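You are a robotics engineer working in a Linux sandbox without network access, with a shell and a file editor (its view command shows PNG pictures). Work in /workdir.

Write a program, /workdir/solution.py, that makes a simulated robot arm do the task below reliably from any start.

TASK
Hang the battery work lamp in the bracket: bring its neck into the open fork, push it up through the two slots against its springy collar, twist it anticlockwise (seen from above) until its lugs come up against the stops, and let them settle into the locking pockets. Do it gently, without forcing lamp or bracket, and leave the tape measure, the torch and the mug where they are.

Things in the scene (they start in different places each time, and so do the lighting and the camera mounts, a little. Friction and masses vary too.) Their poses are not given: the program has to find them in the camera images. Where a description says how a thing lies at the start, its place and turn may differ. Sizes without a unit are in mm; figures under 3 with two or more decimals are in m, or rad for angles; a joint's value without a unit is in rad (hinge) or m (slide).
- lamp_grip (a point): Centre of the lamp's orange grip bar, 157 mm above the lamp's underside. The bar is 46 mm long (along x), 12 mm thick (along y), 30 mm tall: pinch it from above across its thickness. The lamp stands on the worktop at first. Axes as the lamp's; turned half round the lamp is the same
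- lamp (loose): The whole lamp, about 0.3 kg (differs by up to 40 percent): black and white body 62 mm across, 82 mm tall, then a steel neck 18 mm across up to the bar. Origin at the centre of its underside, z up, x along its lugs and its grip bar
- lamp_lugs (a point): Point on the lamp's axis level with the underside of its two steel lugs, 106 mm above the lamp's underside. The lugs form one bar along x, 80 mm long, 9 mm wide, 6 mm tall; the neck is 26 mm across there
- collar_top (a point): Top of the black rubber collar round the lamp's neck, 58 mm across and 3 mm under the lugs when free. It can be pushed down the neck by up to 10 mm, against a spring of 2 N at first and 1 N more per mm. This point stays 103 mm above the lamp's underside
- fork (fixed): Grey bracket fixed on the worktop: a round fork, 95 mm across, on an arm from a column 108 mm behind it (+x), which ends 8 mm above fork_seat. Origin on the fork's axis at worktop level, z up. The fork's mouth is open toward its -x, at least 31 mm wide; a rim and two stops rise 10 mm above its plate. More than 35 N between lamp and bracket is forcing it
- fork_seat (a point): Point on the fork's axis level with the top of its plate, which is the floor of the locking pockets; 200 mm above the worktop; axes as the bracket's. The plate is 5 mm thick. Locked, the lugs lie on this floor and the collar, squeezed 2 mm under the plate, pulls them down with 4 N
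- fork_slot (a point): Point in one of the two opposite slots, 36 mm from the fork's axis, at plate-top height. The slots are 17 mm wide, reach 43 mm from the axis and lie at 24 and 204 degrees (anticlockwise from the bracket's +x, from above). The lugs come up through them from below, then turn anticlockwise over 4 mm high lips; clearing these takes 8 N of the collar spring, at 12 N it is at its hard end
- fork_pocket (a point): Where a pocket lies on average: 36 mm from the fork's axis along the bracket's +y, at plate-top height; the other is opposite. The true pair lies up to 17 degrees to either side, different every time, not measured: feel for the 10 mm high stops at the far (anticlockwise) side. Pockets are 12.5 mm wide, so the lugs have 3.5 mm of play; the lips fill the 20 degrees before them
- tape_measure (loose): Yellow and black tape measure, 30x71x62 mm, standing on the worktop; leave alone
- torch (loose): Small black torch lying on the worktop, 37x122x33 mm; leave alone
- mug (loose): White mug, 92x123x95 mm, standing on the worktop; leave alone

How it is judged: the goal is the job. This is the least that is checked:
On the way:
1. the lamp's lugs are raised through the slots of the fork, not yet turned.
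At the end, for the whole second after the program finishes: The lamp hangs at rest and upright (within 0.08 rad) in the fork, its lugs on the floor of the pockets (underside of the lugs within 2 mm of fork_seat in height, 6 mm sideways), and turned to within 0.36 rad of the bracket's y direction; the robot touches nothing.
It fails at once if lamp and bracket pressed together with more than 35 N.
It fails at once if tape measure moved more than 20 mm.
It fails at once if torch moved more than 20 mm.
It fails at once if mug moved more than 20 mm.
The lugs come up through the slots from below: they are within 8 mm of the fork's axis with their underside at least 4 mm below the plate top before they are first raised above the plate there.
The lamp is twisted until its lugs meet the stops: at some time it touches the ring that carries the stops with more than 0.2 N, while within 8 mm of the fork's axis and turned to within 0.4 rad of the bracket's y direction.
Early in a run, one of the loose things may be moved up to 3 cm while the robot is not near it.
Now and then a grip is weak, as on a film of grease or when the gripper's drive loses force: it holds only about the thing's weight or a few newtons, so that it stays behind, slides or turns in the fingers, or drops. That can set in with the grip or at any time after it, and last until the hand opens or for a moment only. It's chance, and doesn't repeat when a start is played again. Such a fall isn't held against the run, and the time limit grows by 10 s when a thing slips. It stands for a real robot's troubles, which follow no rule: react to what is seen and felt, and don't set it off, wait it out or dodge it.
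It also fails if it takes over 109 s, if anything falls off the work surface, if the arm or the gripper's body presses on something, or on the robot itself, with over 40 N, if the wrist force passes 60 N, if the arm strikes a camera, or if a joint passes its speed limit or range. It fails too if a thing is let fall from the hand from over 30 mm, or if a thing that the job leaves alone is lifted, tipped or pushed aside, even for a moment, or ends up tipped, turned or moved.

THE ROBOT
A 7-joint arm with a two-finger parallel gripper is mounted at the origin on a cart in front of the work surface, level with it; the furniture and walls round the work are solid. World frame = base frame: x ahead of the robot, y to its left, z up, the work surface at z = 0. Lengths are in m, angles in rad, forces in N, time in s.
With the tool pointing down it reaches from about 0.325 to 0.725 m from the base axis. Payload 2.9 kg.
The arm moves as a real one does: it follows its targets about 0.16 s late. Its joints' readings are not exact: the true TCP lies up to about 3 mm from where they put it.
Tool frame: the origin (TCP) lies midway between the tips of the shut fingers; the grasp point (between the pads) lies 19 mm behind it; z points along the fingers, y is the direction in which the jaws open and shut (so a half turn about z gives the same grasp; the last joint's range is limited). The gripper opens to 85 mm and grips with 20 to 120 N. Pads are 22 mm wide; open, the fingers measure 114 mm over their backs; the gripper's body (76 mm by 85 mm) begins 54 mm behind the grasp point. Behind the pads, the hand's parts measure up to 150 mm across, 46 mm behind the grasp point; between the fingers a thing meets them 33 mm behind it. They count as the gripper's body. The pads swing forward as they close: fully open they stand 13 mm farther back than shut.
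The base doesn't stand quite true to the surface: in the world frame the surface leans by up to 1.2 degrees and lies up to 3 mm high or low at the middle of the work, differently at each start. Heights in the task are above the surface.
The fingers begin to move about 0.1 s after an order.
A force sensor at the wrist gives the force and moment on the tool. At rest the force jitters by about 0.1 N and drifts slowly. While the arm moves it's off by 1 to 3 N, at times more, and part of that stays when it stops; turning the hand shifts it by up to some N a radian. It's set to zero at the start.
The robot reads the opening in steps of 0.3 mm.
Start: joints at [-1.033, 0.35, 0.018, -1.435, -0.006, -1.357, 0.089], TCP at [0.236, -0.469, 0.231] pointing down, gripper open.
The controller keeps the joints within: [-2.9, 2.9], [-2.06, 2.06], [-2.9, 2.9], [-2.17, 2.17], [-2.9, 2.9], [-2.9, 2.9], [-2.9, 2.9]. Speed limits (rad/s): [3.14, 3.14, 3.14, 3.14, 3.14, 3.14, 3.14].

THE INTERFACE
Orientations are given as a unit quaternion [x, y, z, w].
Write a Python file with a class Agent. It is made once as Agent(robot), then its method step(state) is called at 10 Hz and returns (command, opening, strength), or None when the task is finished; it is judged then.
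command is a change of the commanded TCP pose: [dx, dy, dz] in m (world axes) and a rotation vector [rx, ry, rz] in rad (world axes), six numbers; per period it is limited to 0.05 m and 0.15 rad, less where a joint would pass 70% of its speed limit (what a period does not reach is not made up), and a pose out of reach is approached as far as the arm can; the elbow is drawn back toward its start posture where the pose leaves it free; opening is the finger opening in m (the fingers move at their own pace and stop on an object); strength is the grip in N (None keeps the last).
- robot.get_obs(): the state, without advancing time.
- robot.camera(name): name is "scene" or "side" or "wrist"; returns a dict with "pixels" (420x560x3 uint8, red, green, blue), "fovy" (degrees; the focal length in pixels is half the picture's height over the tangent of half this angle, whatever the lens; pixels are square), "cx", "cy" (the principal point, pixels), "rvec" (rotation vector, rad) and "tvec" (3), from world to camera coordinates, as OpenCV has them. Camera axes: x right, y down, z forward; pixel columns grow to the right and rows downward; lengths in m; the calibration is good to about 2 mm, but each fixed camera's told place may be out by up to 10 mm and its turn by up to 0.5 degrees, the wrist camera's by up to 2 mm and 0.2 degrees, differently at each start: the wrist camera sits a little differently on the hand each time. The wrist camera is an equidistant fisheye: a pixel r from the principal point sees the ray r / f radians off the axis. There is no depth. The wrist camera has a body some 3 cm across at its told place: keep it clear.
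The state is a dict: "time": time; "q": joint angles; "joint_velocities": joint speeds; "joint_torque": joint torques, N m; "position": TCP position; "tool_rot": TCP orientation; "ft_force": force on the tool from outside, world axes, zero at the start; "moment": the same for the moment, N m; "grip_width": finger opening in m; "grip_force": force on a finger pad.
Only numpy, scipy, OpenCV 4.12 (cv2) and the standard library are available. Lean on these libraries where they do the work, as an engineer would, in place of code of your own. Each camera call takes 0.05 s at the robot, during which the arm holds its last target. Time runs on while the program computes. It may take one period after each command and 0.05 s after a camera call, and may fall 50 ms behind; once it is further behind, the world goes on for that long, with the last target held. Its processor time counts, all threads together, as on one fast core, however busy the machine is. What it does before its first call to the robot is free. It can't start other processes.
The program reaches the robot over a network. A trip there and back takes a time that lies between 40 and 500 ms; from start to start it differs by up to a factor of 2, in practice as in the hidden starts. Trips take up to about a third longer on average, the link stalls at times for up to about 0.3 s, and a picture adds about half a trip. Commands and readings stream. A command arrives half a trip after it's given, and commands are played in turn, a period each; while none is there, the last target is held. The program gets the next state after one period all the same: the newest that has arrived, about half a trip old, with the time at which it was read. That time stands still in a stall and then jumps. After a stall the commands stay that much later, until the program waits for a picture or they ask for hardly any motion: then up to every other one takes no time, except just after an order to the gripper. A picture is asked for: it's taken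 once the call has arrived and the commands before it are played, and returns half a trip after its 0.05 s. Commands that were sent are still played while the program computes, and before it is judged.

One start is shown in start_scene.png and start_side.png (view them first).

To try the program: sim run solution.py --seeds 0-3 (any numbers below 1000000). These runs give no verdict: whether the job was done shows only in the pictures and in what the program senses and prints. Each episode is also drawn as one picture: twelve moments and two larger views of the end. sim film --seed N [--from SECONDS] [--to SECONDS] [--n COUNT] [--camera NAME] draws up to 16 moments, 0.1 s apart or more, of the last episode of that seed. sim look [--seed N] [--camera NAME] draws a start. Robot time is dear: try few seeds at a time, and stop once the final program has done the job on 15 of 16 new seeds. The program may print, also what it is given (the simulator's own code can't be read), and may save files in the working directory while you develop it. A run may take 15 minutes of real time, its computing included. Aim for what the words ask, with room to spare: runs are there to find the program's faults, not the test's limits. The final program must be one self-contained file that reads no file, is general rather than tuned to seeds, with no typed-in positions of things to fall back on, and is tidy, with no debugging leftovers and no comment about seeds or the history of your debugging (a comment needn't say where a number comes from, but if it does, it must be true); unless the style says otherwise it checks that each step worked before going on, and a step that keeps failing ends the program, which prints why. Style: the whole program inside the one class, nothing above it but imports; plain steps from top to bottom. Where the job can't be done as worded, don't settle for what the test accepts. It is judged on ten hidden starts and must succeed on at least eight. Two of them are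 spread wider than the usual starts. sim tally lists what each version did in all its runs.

View /workdir/start_scene.png

View /workdir/start_side.png

```bash
cd /workdir; ls -la; sim --help; sim run --help; nproc; python3 -c "import scipy,cv2,numpy;print(scipy.__version__,cv2.__version__,numpy.__version__)"; python3 -c "import matplotlib"
```

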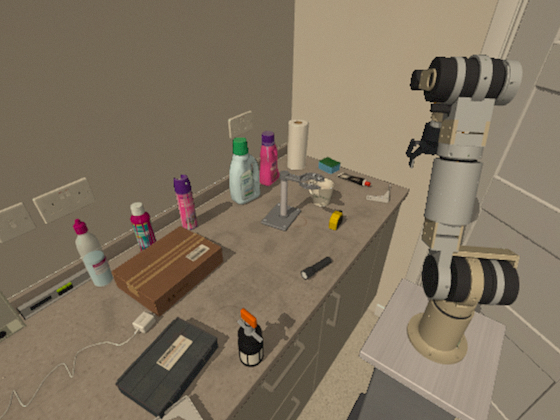

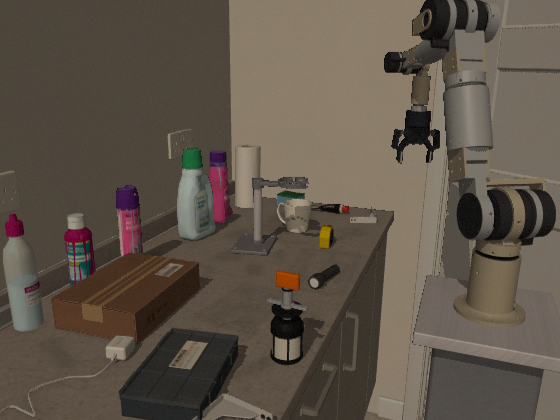

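```text
total 704
drwxr-xr-x  3 agent agent   4096 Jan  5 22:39 .
drwxr-xr-x 23 root  root    4096 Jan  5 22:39 ..
drwxr-xr-x  2 agent agent   4096 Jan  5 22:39 pics
-rw-r--r--  1 agent agent 365141 Jan  1  1970 start_scene.png
-rw-r--r--  1 agent agent 337268 Jan  1  1970 start_side.png
usage: sim [-h] {run,look,film,tally} ...

positional arguments:
  {run,look,film,tally}

options:
  -h, --help            show this help message and exit
usage: sim run [-h] [--seeds SEEDS] [--film] program

positional arguments:
  program

options:
  -h, --help     show this help message and exit
  --seeds SEEDS
  --film
4
1.16.1 4.12.0 2.3.5
Traceback (most recent call last):
  File "<string>", line 1, in <module>
    import matplotlib
ModuleNotFoundError: No module named 'matplotlib'
```

```bash
cd /workdir; sim look --help; sim film --help; for s in 1 2 3; do sim look --seed $s; done; sim look --seed 0 --camera wrist; ls pics
```

```text
usage: sim look [-h] [--seed SEED] [--camera CAMERA]

options:
  -h, --help       show this help message and exit
  --seed SEED
  --camera CAMERA
usage: sim film [-h] [--seed SEED] [--from START] [--to STOP] [--n N]
                [--camera CAMERA]

options:
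  -h, --help       show this help message and exit
  --seed SEED
  --from START
  --to STOP
  --n N
  --camera CAMERA
picture: /workdir/pics/look_1.png
picture: /workdir/pics/look_2.png
picture: /workdir/pics/look_3.png
picture: /workdir/pics/look_4.png
look_1.png
look_2.png
look_3.png
look_4.png
```

View /workdir/pics/look_1.png

View /workdir/pics/look_2.png

View /workdir/pics/look_3.png

View /workdir/pics/look_4.png

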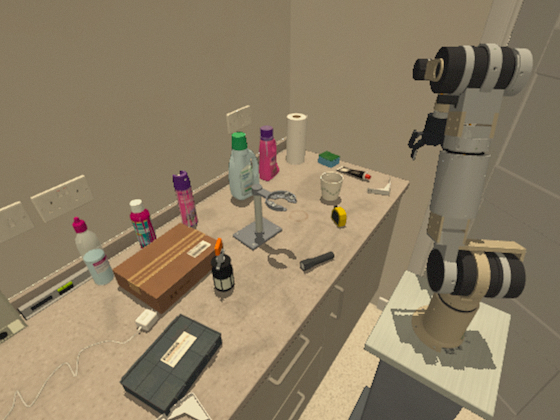

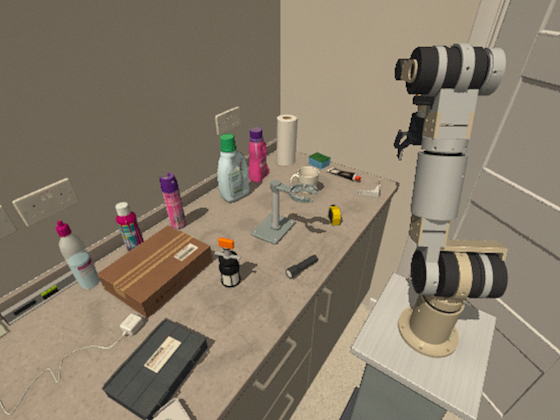

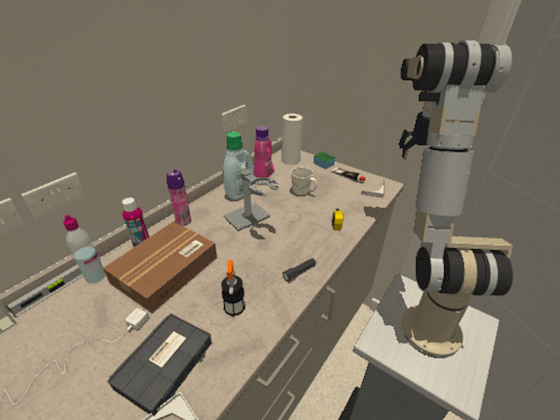

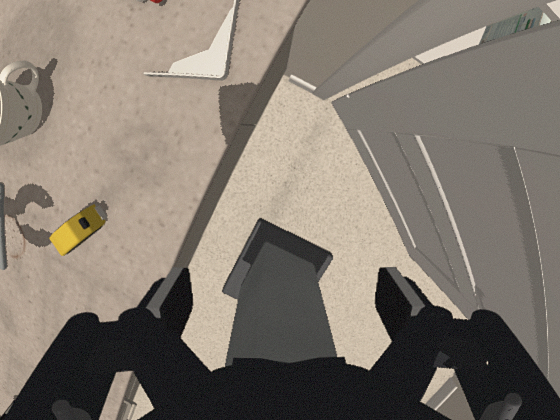

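```bash
cd /workdir; mkdir -p d; cat > p0.py <<'E'
import numpy as np, pickle, os, time
class Agent:
    def __init__(s, robot): s.r=robot
    def step(s, st):
        np.set_printoptions(precision=4,suppress=True)
        print(st)
        out={'st':st}
        for n in ('scene','side','wrist'):
            c=s.r.camera(n); out[n]=c
            print(n,{k:v for k,v in c.items() if k!='pixels'}, s.r.get_obs()['time'])
        pickle.dump(out,open('d/p0_%d.pkl'%(int(out['side']['pixels'].sum())%100000),'wb'))
        print(int(out['side']['pixels'].sum())%100000)
        return None
E
sim run p0.py --seeds 0-1; ls d pics
```

```text
seed 0: ran (2.18 s)
  peaks (forces smoothed over 0.04 s; joint_speed as a share of its limit): {'wrist_N': 0.19, 'joint_speed': 0.0}
  printed:
    {'time': 0.0, 'q': array([-1.0289,  0.3498,  0.0223, -1.4348, -0.0011, -1.3567,  0.0908]), 'joint_velocities': array([-0.0011, -0.0012, -0.0007,  0.0012,  0.0003,  0.0012,  0.0002]), 'joint_torque': array([ -0.5481, -34.703 ,  -1.5339,  17.31  ,  -1.1401,   0.0438,
             0.015 ]), 'position': array([ 0.2416, -0.4663,  0.2308]), 'tool_rot': array([ 0.8529, -0.522 ,  0.0016, -0.0028]), 'ft_force': array([0., 0., 0.]), 'moment': array([-0.0035, -0.0023, -0.0052]), 'grip_force': 0.0, 'grip_width': 0.085536}
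    scene {'fovy': 65.50187781531298, 'cx': 283.0276970880152, 'cy': 211.03862577187323, 'rvec': array([ 0.7095, -2.4927,  1.2297]), 'tvec': array([0.3899, 0.3023, 0.883 ])} 0.2167
    side {'fovy': 45.446310792576654, 'cx': 286.47337868748167, 'cy': 212.38870743176187, 'rvec': array([ 0.4161, -2.3335,  1.6973]), 'tvec': array([0.4666, 0.1961, 1.1316])} 0.5167
    wrist {'fovy': 65.70646984690485, 'cx': 277.60547182256863, 'cy': 213.20012845367393, 'rvec': array([-0.7165,  2.968 ,  0.4225]), 'tvec': array([0.006 , 0.4676, 0.5239])} 0.8
    71485
seed 1: ran (2.17 s)
  peaks (forces smoothed over 0.04 s; joint_speed as a share of its limit): {'wrist_N': 0.46, 'joint_speed': 0.0}
  printed:
    {'time': 0.0, 'q': array([-1.0371,  0.3498,  0.0223, -1.4413, -0.001 , -1.3569,  0.0908]), 'joint_velocities': array([ 0.0042, -0.0013,  0.    , -0.0003, -0.0019,  0.0008,  0.0001]), 'joint_torque': array([  0.0271, -34.7354,  -0.8978,  12.3387,  -1.1227,   0.0096,
             0.0147]), 'position': array([ 0.2365, -0.466 ,  0.2283]), 'tool_rot': array([ 0.8508, -0.5255, -0.0014, -0.0044]), 'ft_force': array([0., 0., 0.]), 'moment': array([ 0.0052, -0.0118,  0.0035]), 'grip_force': 0.0, 'grip_width': 0.085536}
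    scene {'fovy': 65.50187781531298, 'cx': 283.0276970880152, 'cy': 211.03862577187323, 'rvec': array([ 0.7948, -2.4733,  1.2364]), 'tvec': array([0.4301, 0.3173, 0.8778])} 0.2167
    side {'fovy': 45.446310792576654, 'cx': 286.47337868748167, 'cy': 212.38870743176187, 'rvec': array([ 0.4222, -2.3675,  1.7064]), 'tvec': array([0.4622, 0.2022, 1.1516])} 0.5
    wrist {'fovy': 65.70646984690485, 'cx': 277.60547182256863, 'cy': 213.20012845367393, 'rvec': array([-0.7034,  2.9686,  0.4329]), 'tvec': array([0.0056, 0.4631, 0.5238])} 0.7917
    47812
2 run
d:
p0_47812.pkl
p0_71485.pkl

pics:
look_1.png
look_2.png
look_3.png
look_4.png
```

```bash
cd /workdir; cat > a0.py <<'E'
import numpy as np,pickle,glob,cv2
from scipy.spatial.transform import Rotation as R
np.set_printoptions(precision=4,suppress=True)
for f in glob.glob('d/p0*'):
    o=pickle.load(open(f,'rb')); st=o['st']; print(f)
    for n in ('scene','side','wrist'):
        c=o[n]; Rc=R.from_rotvec(c['rvec']).as_matrix(); p=-Rc.T@c['tvec']; print(n,p,Rc[2])
    Rt=R.from_quat(st['tool_rot']).as_matrix()
    print(Rt); print(Rt.T@(p-st['position'])); print(Rt.T@Rc.T)
o=pickle.load(open('d/p0_71485.pkl','rb'))
def hit(c,u,v,z):
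    Rc=R.from_rotvec(c['rvec']).as_matrix(); p=-Rc.T@c['tvec']; f=210/np.tan(np.radians(c['fovy']/2))
    d=Rc.T@[(u-c['cx'])/f,(v-c['cy'])/f,1]; return p+d*(z-p[2])/d[2]
for n,u,v,z in [('grip',249,318,.157),('fork',312,180,.2),('base',281,217,0.005),('mug',321,197,0.02),('tape',336,222,0.03),('torch',317,268,.015),('boxc',222,252,.06),('boxc2',157,296,.06),('case',217,338,.03),('case2',160,410,.03),('bottle',242,200,0),('pink',268,183,0),('roll',297,166,0),('edge',410,190,0),('edge',230,418,0),('purple',188,227,0)]:
    print(n,hit(o['scene'],u,v,z))
print(hit(o['side'],288,280,.157),hit(o['side'],293,183,.2))
E
python3 a0.py
```

```text
d/p0_47812.pkl
scene [0.061  0.6684 0.7783] [ 0.4581 -0.6538 -0.6023]
side [0.0923 1.1253 0.5531] [ 0.318  -0.8932 -0.3179]
wrist [ 0.2686 -0.5286  0.3706] [-0.1221  0.2567 -0.9588]
[[ 0.4477 -0.8942  0.0023]
 [-0.8942 -0.4477  0.0089]
 [-0.0069 -0.006  -1.    ]]
[ 0.0693 -0.0016 -0.1428]
[[ 0.0002 -0.9607 -0.2775]
 [ 1.      0.0002  0.    ]
 [ 0.0001 -0.2775  0.9607]]
d/p0_71485.pkl
scene [0.0306 0.6393 0.7832] [ 0.4424 -0.6645 -0.6023]
side [0.0657 1.1142 0.5394] [ 0.3437 -0.8881 -0.3052]
wrist [ 0.2738 -0.5278  0.3736] [-0.1207  0.25   -0.9607]
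[[ 0.4549 -0.8905  0.0058]
 [-0.8905 -0.4549  0.0031]
 [-0.0002 -0.0066 -1.    ]]
[ 0.0694 -0.0017 -0.1428]
[[ 0.0005 -0.9608 -0.2774]
 [ 1.      0.0005  0.    ]
 [ 0.0001 -0.2774  0.9608]]
grip [0.3432 0.3205 0.157 ]
fork [ 0.4681 -0.2007  0.2   ]
base [ 0.5884 -0.183   0.005 ]
mug [ 0.5084 -0.3622  0.02  ]
tape [ 0.3818 -0.2339  0.03  ]
torch [ 0.3415 -0.0108  0.015 ]
boxc [0.6128 0.1221 0.06  ]
boxc2 [0.6527 0.3483 0.06  ]
case [0.4405 0.3455 0.03  ]
case2 [0.4309 0.5377 0.03  ]
bottle [ 0.7955 -0.2021  0.    ]
pink [ 0.7769 -0.3671  0.    ]
roll [ 0.7427 -0.5658  0.    ]
edge [ 0.2181 -0.6268  0.    ]
edge [0.3038 0.4633 0.    ]
purple [0.8621 0.0428 0.    ]
[0.3549 0.3648 0.157 ] [ 0.5239 -0.1225  0.2   ]
```

```bash
cd /workdir; cat > p1.py <<'E'
import numpy as np, pickle
from scipy.spatial.transform import Rotation as R
class Agent:
    def __init__(s, robot): s.r=robot; s.g=None; s.log=[]; s.pics=[]
    def step(s, st):
        s.st=st
        if s.g is None:
            s.p=st['position'].copy(); s.R=R.from_quat(st['tool_rot']); s.o=0.085; s.f=60; s.g=s.plan()
        s.log.append(dict(st,cp=s.p.copy(),cq=s.R.as_quat()))
        c=next(s.g,None)
        if c is None:
            pickle.dump((s.log,s.pics),open('d/p1.pkl','wb')); return None
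        return c,s.o,s.f
    def move(s,p,yaw,v=0.3,w=1.0):
        Rt=R.from_euler('z',yaw)*R.from_euler('x',np.pi); d=np.array(p)-s.p; r=(Rt*s.R.inv()).as_rotvec()
        n=int(max(4,np.linalg.norm(d)/v*15,np.linalg.norm(r)/w*15)); u=np.linspace(0,1,n+1); u=np.diff(u*u*(3-2*u))
        for k in u:
            s.p=s.p+k*d; s.R=R.from_rotvec(k*r)*s.R; yield np.r_[k*d,k*r]
    def wait(s,n):
        for i in range(n): yield np.zeros(6)
    def pic(s,tag,n='wrist'):
        s.pics.append((tag,n,s.r.camera(n),s.r.get_obs()))
    def plan(s):
        s.pic('s','scene'); s.pic('s','side')
        for p,y in [((.42,-.15,.40),0),((.45,-.18,.26),0),((.47,-.18,.26),-1.3),((.47,-.18,.26),1.3),((.42,-.18,.24),0),((.36,.2,.36),.5),((.34,.32,.22),.7),((.34,.32,.22),-.7),((.34,.32,.22),2.)]:
            yield from s.move(p,y); yield from s.wait(6); s.pic('v')
E
sim run p1.py --seeds 0; cat > a1.py <<'E'
import numpy as np,pickle,cv2
from scipy.spatial.transform import Rotation as R
np.set_printoptions(precision=4,suppress=True,linewidth=200)
log,pics=pickle.load(open('d/p1.pkl','rb'))
im=[p[2]['pixels'][:,:,::-1] for p in pics[2:]]
cv2.imwrite('pics/m.png',np.vstack([np.hstack(im[i:i+3]) for i in (0,3,6)]))
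for l in log[::3]: print(round(l['time'],2),l['position'],(l['position']-l['cp'])*1000,(R.from_quat(l['tool_rot'])*R.from_quat(l['cq']).inv()).as_rotvec(),l['ft_force'].round(2),l['moment'].round(3))
E
python3 a1.py
```

View /workdir/pics/m.png

```text
seed 0: ran (29.42 s)
  peaks (forces smoothed over 0.04 s; joint_speed as a share of its limit): {'wrist_N': 1.83, 'joint_speed': 0.32}
seed 0 drawn, picture: /workdir/pics/film_3_0.png
1 run
0.0 [ 0.2416 -0.4663  0.2308] [0. 0. 0.] [0. 0. 0.] [0. 0. 0.] [-0.003 -0.002 -0.005]
0.81 [ 0.2416 -0.4664  0.2313] [-10.8576 -19.2819  -9.7037] [-0.0006 -0.0009 -0.0661] [-0.29 -0.35 -0.12] [-0.015  0.019  0.007]
1.12 [ 0.2419 -0.4532  0.2437] [-38.2714 -55.2401 -23.6665] [-0.0072  0.0031 -0.1889] [-2.09 -0.41 -0.35] [-0.057  0.123  0.012]
1.41 [ 0.2792 -0.4003  0.2672] [-38.2469 -68.5193 -35.4941] [-0.0032  0.0001 -0.2331] [ 0.51  1.33 -0.64] [ 0.031 -0.07   0.015]
1.71 [ 0.3106 -0.339   0.3018] [-46.6263 -77.6804 -38.6277] [-0.0047  0.0004 -0.2654] [-0.02  0.05 -0.17] [-0.035  0.032  0.013]
2.02 [ 0.3511 -0.2629  0.3372] [-40.999  -63.4477 -36.3132] [-0.0017  0.0062 -0.2229] [0.   0.46 0.05] [ 0.049 -0.013  0.005]
2.31 [ 0.3839 -0.2032  0.3695] [-31.0974 -44.314  -25.7556] [-0.0041  0.0058 -0.1557] [-0.55  0.77  0.86] [0.015 0.001 0.006]
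2.61 [ 0.4067 -0.1628  0.3949] [-13.3103 -12.7876  -5.0701] [-0.0082 -0.0017 -0.0452] [-0.54 -0.07 -0.18] [0.004 0.015 0.004]
2.92 [ 0.4144 -0.1521  0.4002] [-5.6138 -2.0992  0.2415] [-0.0066 -0.0001 -0.0052] [-0.53 -0.12 -0.18] [-0.01   0.027 -0.002]
3.52 [ 0.4144 -0.1533  0.4006] [-7.2333 -1.6035  8.3934] [-0.009   0.0005 -0.0059] [-0.67 -0.14 -0.18] [ 0.001  0.031 -0.001]
3.82 [ 0.4177 -0.1556  0.3912] [-20.518   12.593   76.1247] [-0.0087 -0.003  -0.0057] [ 0.04 -0.01  0.61] [0.026 0.043 0.01 ]
4.12 [ 0.4337 -0.1698  0.321 ] [-16.3055  10.2483  60.9607] [-0.0046 -0.0018 -0.0059] [-0.07 -0.94 -0.07] [-0.     0.002 -0.007]
4.42 [ 0.4443 -0.1802  0.2671] [-5.7012 -0.1741  7.0973] [-0.0017 -0.0008 -0.0067] [-1.01  0.02 -0.7 ] [-0.008  0.013  0.006]
4.72 [ 0.4449 -0.1822  0.2613] [-5.1251 -2.2413  1.3261] [-0.0061 -0.001  -0.0056] [-0.76 -0.1   0.06] [0.008 0.025 0.011]
5.31 [ 0.4438 -0.183   0.2599] [-7.5284 -2.965  -0.0882] [-0.0081  0.0026  0.0792] [-0.48 -0.21 -0.32] [0.005 0.004 0.009]
5.61 [ 0.4451 -0.1825  0.2592] [-9.6385 -2.4643 -0.814 ] [-0.0064  0.0035  0.2113] [-0.69  0.22  0.11] [0.002 0.035 0.013]
5.9 [ 0.4492 -0.1827  0.2592] [-10.0286  -2.6883  -0.8136] [-0.007   0.0022  0.2972] [-0.6  -0.81  0.42] [-0.01   0.029 -0.009]
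6.21 [ 0.4537 -0.1826  0.2591] [-10.1977  -2.6445  -0.8509] [-0.0058  0.004   0.3032] [-0.8  -0.38  0.13] [ 0.024  0.027 -0.   ]
6.51 [ 0.4582 -0.1826  0.2591] [-9.467  -2.6414 -0.8894] [-0.0044  0.0052  0.2557] [-1.34 -0.25 -0.22] [ 0.012  0.024 -0.007]
6.81 [ 0.4621 -0.1827  0.2591] [-7.7234 -2.6654 -0.8637] [-0.0034  0.0057  0.1444] [-0.22 -0.29 -0.19] [ 0.012  0.016 -0.006]
7.11 [ 0.4642 -0.1826  0.2591] [-5.8127 -2.618  -0.8518] [-0.0027  0.0062  0.0158] [-0.41  0.36  0.  ] [-0.004  0.012  0.01 ]
7.4 [ 0.4644 -0.1825  0.2601] [-5.5536 -2.5438  0.1392] [-0.0024  0.0064 -0.0059] [-0.03  0.01 -0.04] [0.013 0.003 0.006]
8.01 [ 0.4651 -0.1819  0.2598] [-4.9498 -1.8983 -0.218 ] [ 0.0004  0.0067 -0.027 ] [ 0.14  0.18 -0.1 ] [ 0.004 -0.001  0.007]
8.31 [ 0.4654 -0.1826  0.2597] [-4.6152 -2.5584 -0.2743] [-0.0016  0.0072 -0.1049] [-0.29 -0.07  0.08] [-0.001  0.006 -0.012]
8.6 [ 0.4663 -0.1829  0.2618] [-3.6683 -2.9069  1.8417] [-0.0035  0.0027 -0.1831] [ 0.23 -0.35 -0.05] [-0.008  0.    -0.007]
8.9 [ 0.4658 -0.1828  0.2618] [-4.1523 -2.8014  1.823 ] [-0.0042  0.0034 -0.2433] [-0.28 -0.27 -0.27] [0.005 0.009 0.017]
9.2 [ 0.4653 -0.1826  0.2618] [-4.7321 -2.6194  1.8157] [-0.0049  0.0041 -0.2857] [-0.21 -0.44 -0.16] [ 0.008  0.005 -0.   ]
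9.51 [ 0.4652 -0.1826  0.2618] [-4.7818 -2.6321  1.8228] [-0.0057  0.0026 -0.3024] [-0.63  0.09 -0.29] [0.013 0.011 0.01 ]
9.81 [ 0.4652 -0.1827  0.2618] [-4.7681 -2.6519  1.8411] [-0.0061  0.0005 -0.3119] [-0.58 -0.26  0.02] [0.002 0.018 0.01 ]
10.11 [ 0.4652 -0.1827  0.2619] [-4.7753 -2.7012  1.8842] [-0.0059 -0.0015 -0.308 ] [-0.49 -0.24  0.02] [ 0.035  0.016 -0.006]
10.4 [ 0.4652 -0.1827  0.2619] [-4.7922 -2.6727  1.8719] [-0.0051 -0.0032 -0.2963] [-0.98  0.11  0.1 ] [0.005 0.038 0.004]
10.7 [ 0.4652 -0.1827  0.2619] [-4.8041 -2.7265  1.8673] [-0.004  -0.0045 -0.2598] [-0.15 -0.66  0.6 ] [-0.004  0.023  0.019]
11.0 [ 0.4652 -0.1827  0.2619] [-4.7756 -2.7124  1.911 ] [-0.0029 -0.0055 -0.2068] [-0.5  -0.61 -0.47] [-0.005  0.029  0.006]
11.3 [ 0.4652 -0.1828  0.2619] [-4.8306 -2.826   1.925 ] [-0.0023 -0.0059 -0.1373] [-1.12 -0.94  0.11] [-0.026  0.058  0.018]
11.6 [ 0.4652 -0.1829  0.2619] [-4.8464 -2.8751  1.9185] [-0.0025 -0.0057 -0.0501] [-0.84 -0.6   0.07] [-0.021  0.027  0.011]
11.91 [ 0.4646 -0.1837  0.262 ] [-5.3868 -3.7058  1.9729] [-0.0047 -0.0073 -0.0065] [-0.27 -0.72  0.03] [-0.016  0.014  0.012]
12.21 [ 0.4639 -0.1824  0.2619] [-6.0669 -2.4331  1.8572] [-0.0032 -0.0079 -0.0042] [-0.55 -0.75 -0.04] [-0.013  0.012 -0.006]
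12.81 [ 0.4642 -0.1824  0.2601] [-2.4428 -2.428   1.446 ] [-0.0018 -0.0056  0.0789] [-0.29 -0.27  0.01] [-0.036  0.021  0.009]
13.11 [ 0.4637 -0.1833  0.2602] [ 5.4663 -3.2507  4.9396] [-0.0041 -0.0096  0.211 ] [-0.31 -0.28  0.36] [-0.003  0.004  0.001]
13.4 [ 0.4564 -0.1834  0.2551] [ 9.3813 -3.3774  4.2912] [-0.0039 -0.0053  0.2969] [-0.6  -0.45 -0.09] [-0.     0.042  0.014]
13.71 [ 0.4451 -0.1834  0.2507] [ 9.7566 -3.3858  4.5466] [-0.0055 -0.0038  0.3021] [-1.02 -0.49 -0.17] [-0.012  0.011  0.018]
14.01 [ 0.4336 -0.1834  0.2463] [ 7.9228 -3.4031  3.974 ] [-0.0067 -0.0021  0.2483] [-0.79 -0.37  0.47] [-0.     0.028  0.   ]
14.3 [ 0.4243 -0.1834  0.2426] [ 3.8564 -3.3863  2.4586] [-0.0071 -0.001   0.1423] [-0.66  0.08  0.1 ] [-0.012  0.027  0.005]
14.6 [ 0.4186 -0.1834  0.2405] [-1.4158 -3.3837  0.4547] [-0.0072 -0.0005  0.0111] [-0.52 -0.09 -0.08] [-0.013  0.011 -0.002]
14.91 [ 0.4153 -0.1826  0.2405] [-4.6904 -2.5573  0.4839] [-0.0066 -0.0004 -0.0075] [-0.68 -0.26 -0.16] [ 0.012  0.024 -0.003]
15.51 [ 0.4148 -0.1821  0.2405] [ -3.5678 -12.7611  -2.8879] [-0.0053 -0.0007 -0.0208] [-0.7  -0.37  0.  ] [-0.013  0.029  0.012]
15.8 [ 0.4121 -0.1762  0.244 ] [  1.4473 -55.5986 -14.7687] [-0.0069 -0.0047 -0.0812] [-0.55 -1.03 -0.25] [-0.092  0.025 -0.002]
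16.11 [ 0.4072 -0.1216  0.2593] [  8.2885 -75.3283 -22.9484] [-0.0052 -0.0032 -0.1002] [-0.21 -0.47  0.42] [-0.024  0.006  0.009]
16.4 [ 0.3967 -0.0477  0.2819] [ 11.1614 -86.0749 -27.0316] [-0.0047 -0.0048 -0.1106] [-1.69 -1.08  0.39] [-0.011  0.032 -0.002]
16.7 [0.3799 0.0338 0.3055] [  6.9697 -84.0899 -28.5908] [-0.0107  0.0016 -0.1045] [-1.4   0.44 -0.24] [0.018 0.032 0.001]
17.01 [0.3664 0.1139 0.3318] [  2.7694 -63.0582 -20.9303] [-0.0133 -0.003  -0.0751] [-0.43 -1.05  0.32] [-0.001  0.029 -0.009]
17.31 [0.3554 0.1733 0.3523] [ -4.6478 -26.7165  -7.6929] [-0.0085 -0.0068 -0.0283] [-1.75  0.11  0.05] [0.049 0.049 0.007]
17.6 [0.3534 0.1978 0.3596] [-6.5661 -2.2048 -0.4189] [-0.004  -0.0035 -0.0018] [-0.83  0.34 -0.56] [0.033 0.032 0.012]
17.91 [0.3545 0.1976 0.3604] [-5.4664 -2.3917  0.3855] [-0.0055 -0.0032 -0.0053] [-0.97 -0.1  -0.32] [-0.017  0.039  0.011]
18.5 [0.3542 0.1984 0.36  ] [ -0.5719 -32.7359  36.3277] [-0.0063 -0.0027 -0.0557] [-1.03 -0.76  0.06] [-0.027  0.048 -0.   ]
18.79 [0.3541 0.2211 0.3273] [  8.9049 -67.7638  70.9798] [-0.0055 -0.0049 -0.1221] [-0.52 -0.27  1.2 ] [-0.015  0.05  -0.002]
19.09 [0.3454 0.2771 0.2638] [  5.4452 -42.9241  43.7867] [-0.0061 -0.0045 -0.0797] [-1.06 -0.91 -0.88] [-0.015  0.032  0.016]
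19.39 [0.3355 0.3154 0.2252] [-4.4947 -4.6403  5.2249] [-0.0036 -0.0048 -0.0096] [-0.77 -0.25 -0.78] [ 0.02   0.028 -0.004]
19.7 [0.3349 0.3168 0.2206] [-5.0811 -3.2019  0.5971] [-0.0069 -0.0057 -0.0054] [-0.56 -0.3   0.08] [-0.005  0.039  0.001]
20.29 [0.3345 0.3171 0.2202] [-5.4723 -2.919   0.203 ] [-0.0061 -0.0039  0.0704] [-0.7  -0.31  0.1 ] [-0.008  0.024  0.009]
20.6 [0.3348 0.3176 0.2204] [-5.2479 -2.4288  0.4297] [-0.0054 -0.0038  0.1913] [-0.27 -0.35 -0.01] [-0.013  0.031  0.013]
20.9 [0.3351 0.318  0.2204] [-4.9487 -2.0169  0.402 ] [-0.0049 -0.0036  0.2721] [-0.83 -0.35 -0.57] [-0.011  0.04  -0.004]
21.2 [0.3355 0.3186 0.2204] [-4.522  -1.4384  0.4199] [-0.0038 -0.0035  0.3025] [-0.58 -0.3   0.55] [-0.005  0.037 -0.003]
21.5 [0.3354 0.3185 0.2204] [-4.5588 -1.4775  0.3841] [-0.0037 -0.0015  0.2817] [-0.55  0.07 -0.38] [0.002 0.032 0.011]
21.79 [0.3354 0.3185 0.2204] [-4.5581 -1.4634  0.4005] [-0.003  -0.0001  0.2167] [-0.46  0.67  0.29] [-0.001  0.033  0.004]
22.1 [0.3355 0.3185 0.2204] [-4.5297 -1.4886  0.3967] [-0.0024  0.0009  0.0871] [-0.4  -0.18  0.43] [-0.003  0.019  0.01 ]
22.39 [0.3351 0.3181 0.2204] [-4.9452 -1.922   0.4407] [-0.0035  0.0026  0.004 ] [-0.41  0.37 -0.06] [ 0.02   0.02  -0.003]
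22.69 [0.3348 0.3176 0.2205] [-5.2281 -2.3842  0.4903] [-0.0047  0.0037 -0.0052] [-0.31  0.16  0.03] [ 0.013  0.013 -0.008]
23.3 [0.3346 0.3175 0.2205] [-5.3516 -2.4881  0.5028] [-0.0052  0.0039 -0.0482] [-0.22  0.26  0.12] [0.002 0.004 0.002]
23.6 [0.3346 0.3179 0.2204] [-5.4394 -2.1131  0.4313] [-0.005   0.0042 -0.1248] [0.05 0.03 0.01] [ 0.001  0.01  -0.006]
23.89 [0.3343 0.3193 0.2201] [-5.7173 -0.6571  0.083 ] [-0.0035  0.0065 -0.1962] [-0.38  0.07 -0.07] [0.007 0.002 0.003]
24.19 [0.3351 0.3204 0.2199] [-4.8814  0.4244 -0.1269] [-0.0042  0.0057 -0.2493] [-0.51  0.01  0.09] [-0.011  0.025 -0.003]
24.5 [0.3349 0.3201 0.2198] [-5.1365  0.1318 -0.1734] [-0.0055  0.005  -0.2794] [-0.87 -0.36 -0.11] [0.021 0.03  0.005]
24.79 [0.3345 0.3197 0.2198] [-5.4603 -0.2815 -0.1753] [-0.0067  0.0042 -0.308 ] [-1.3  -0.4   0.18] [ 0.008  0.009 -0.007]
25.09 [0.3345 0.3196 0.2198] [-5.5306 -0.3703 -0.1778] [-0.0061  0.0028 -0.3175] [-0.54  0.09 -0.37] [-0.015  0.031  0.008]
25.39 [0.3345 0.3196 0.2198] [-5.5343 -0.3697 -0.1531] [-0.0046  0.0014 -0.3142] [-0.78 -0.45  0.08] [-0.019  0.021  0.003]
25.69 [0.3345 0.3196 0.2198] [-5.5417 -0.4096 -0.187 ] [-0.0029  0.0007 -0.2963] [-1.52 -0.57  0.33] [-0.016  0.034  0.004]
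26.0 [0.3345 0.3196 0.2198] [-5.5095 -0.4257 -0.1507] [-0.001   0.0002 -0.2563] [-0.94 -0.63  0.32] [-0.019  0.043  0.012]
26.29 [0.3345 0.3196 0.2199] [-5.5063 -0.4326 -0.1323] [ 0.0006  0.0003 -0.2166] [-0.7  -0.51 -0.23] [-0.03   0.02   0.018]
26.59 [0.3347 0.3195 0.2199] [-5.3496 -0.5093 -0.0818] [ 0.0016 -0.     -0.1545] [-0.88 -0.89  0.3 ] [-0.03   0.029  0.009]
26.9 [0.3347 0.3196 0.2199] [-5.2667 -0.4281 -0.086 ] [ 0.002  -0.0004 -0.0735] [-0.73 -0.84 -0.17] [-0.023  0.029  0.012]
27.2 [0.3351 0.3184 0.2201] [-4.9302 -1.5624  0.0727] [ 0.0025 -0.0032 -0.0145] [-0.54 -0.83  0.06] [-0.018  0.03   0.009]
27.5 [0.3348 0.3175 0.2205] [-5.238  -2.4643  0.5329] [ 0.0024 -0.0058 -0.005 ] [-0.16 -0.5   0.08] [-0.026  0.026 -0.008]
```

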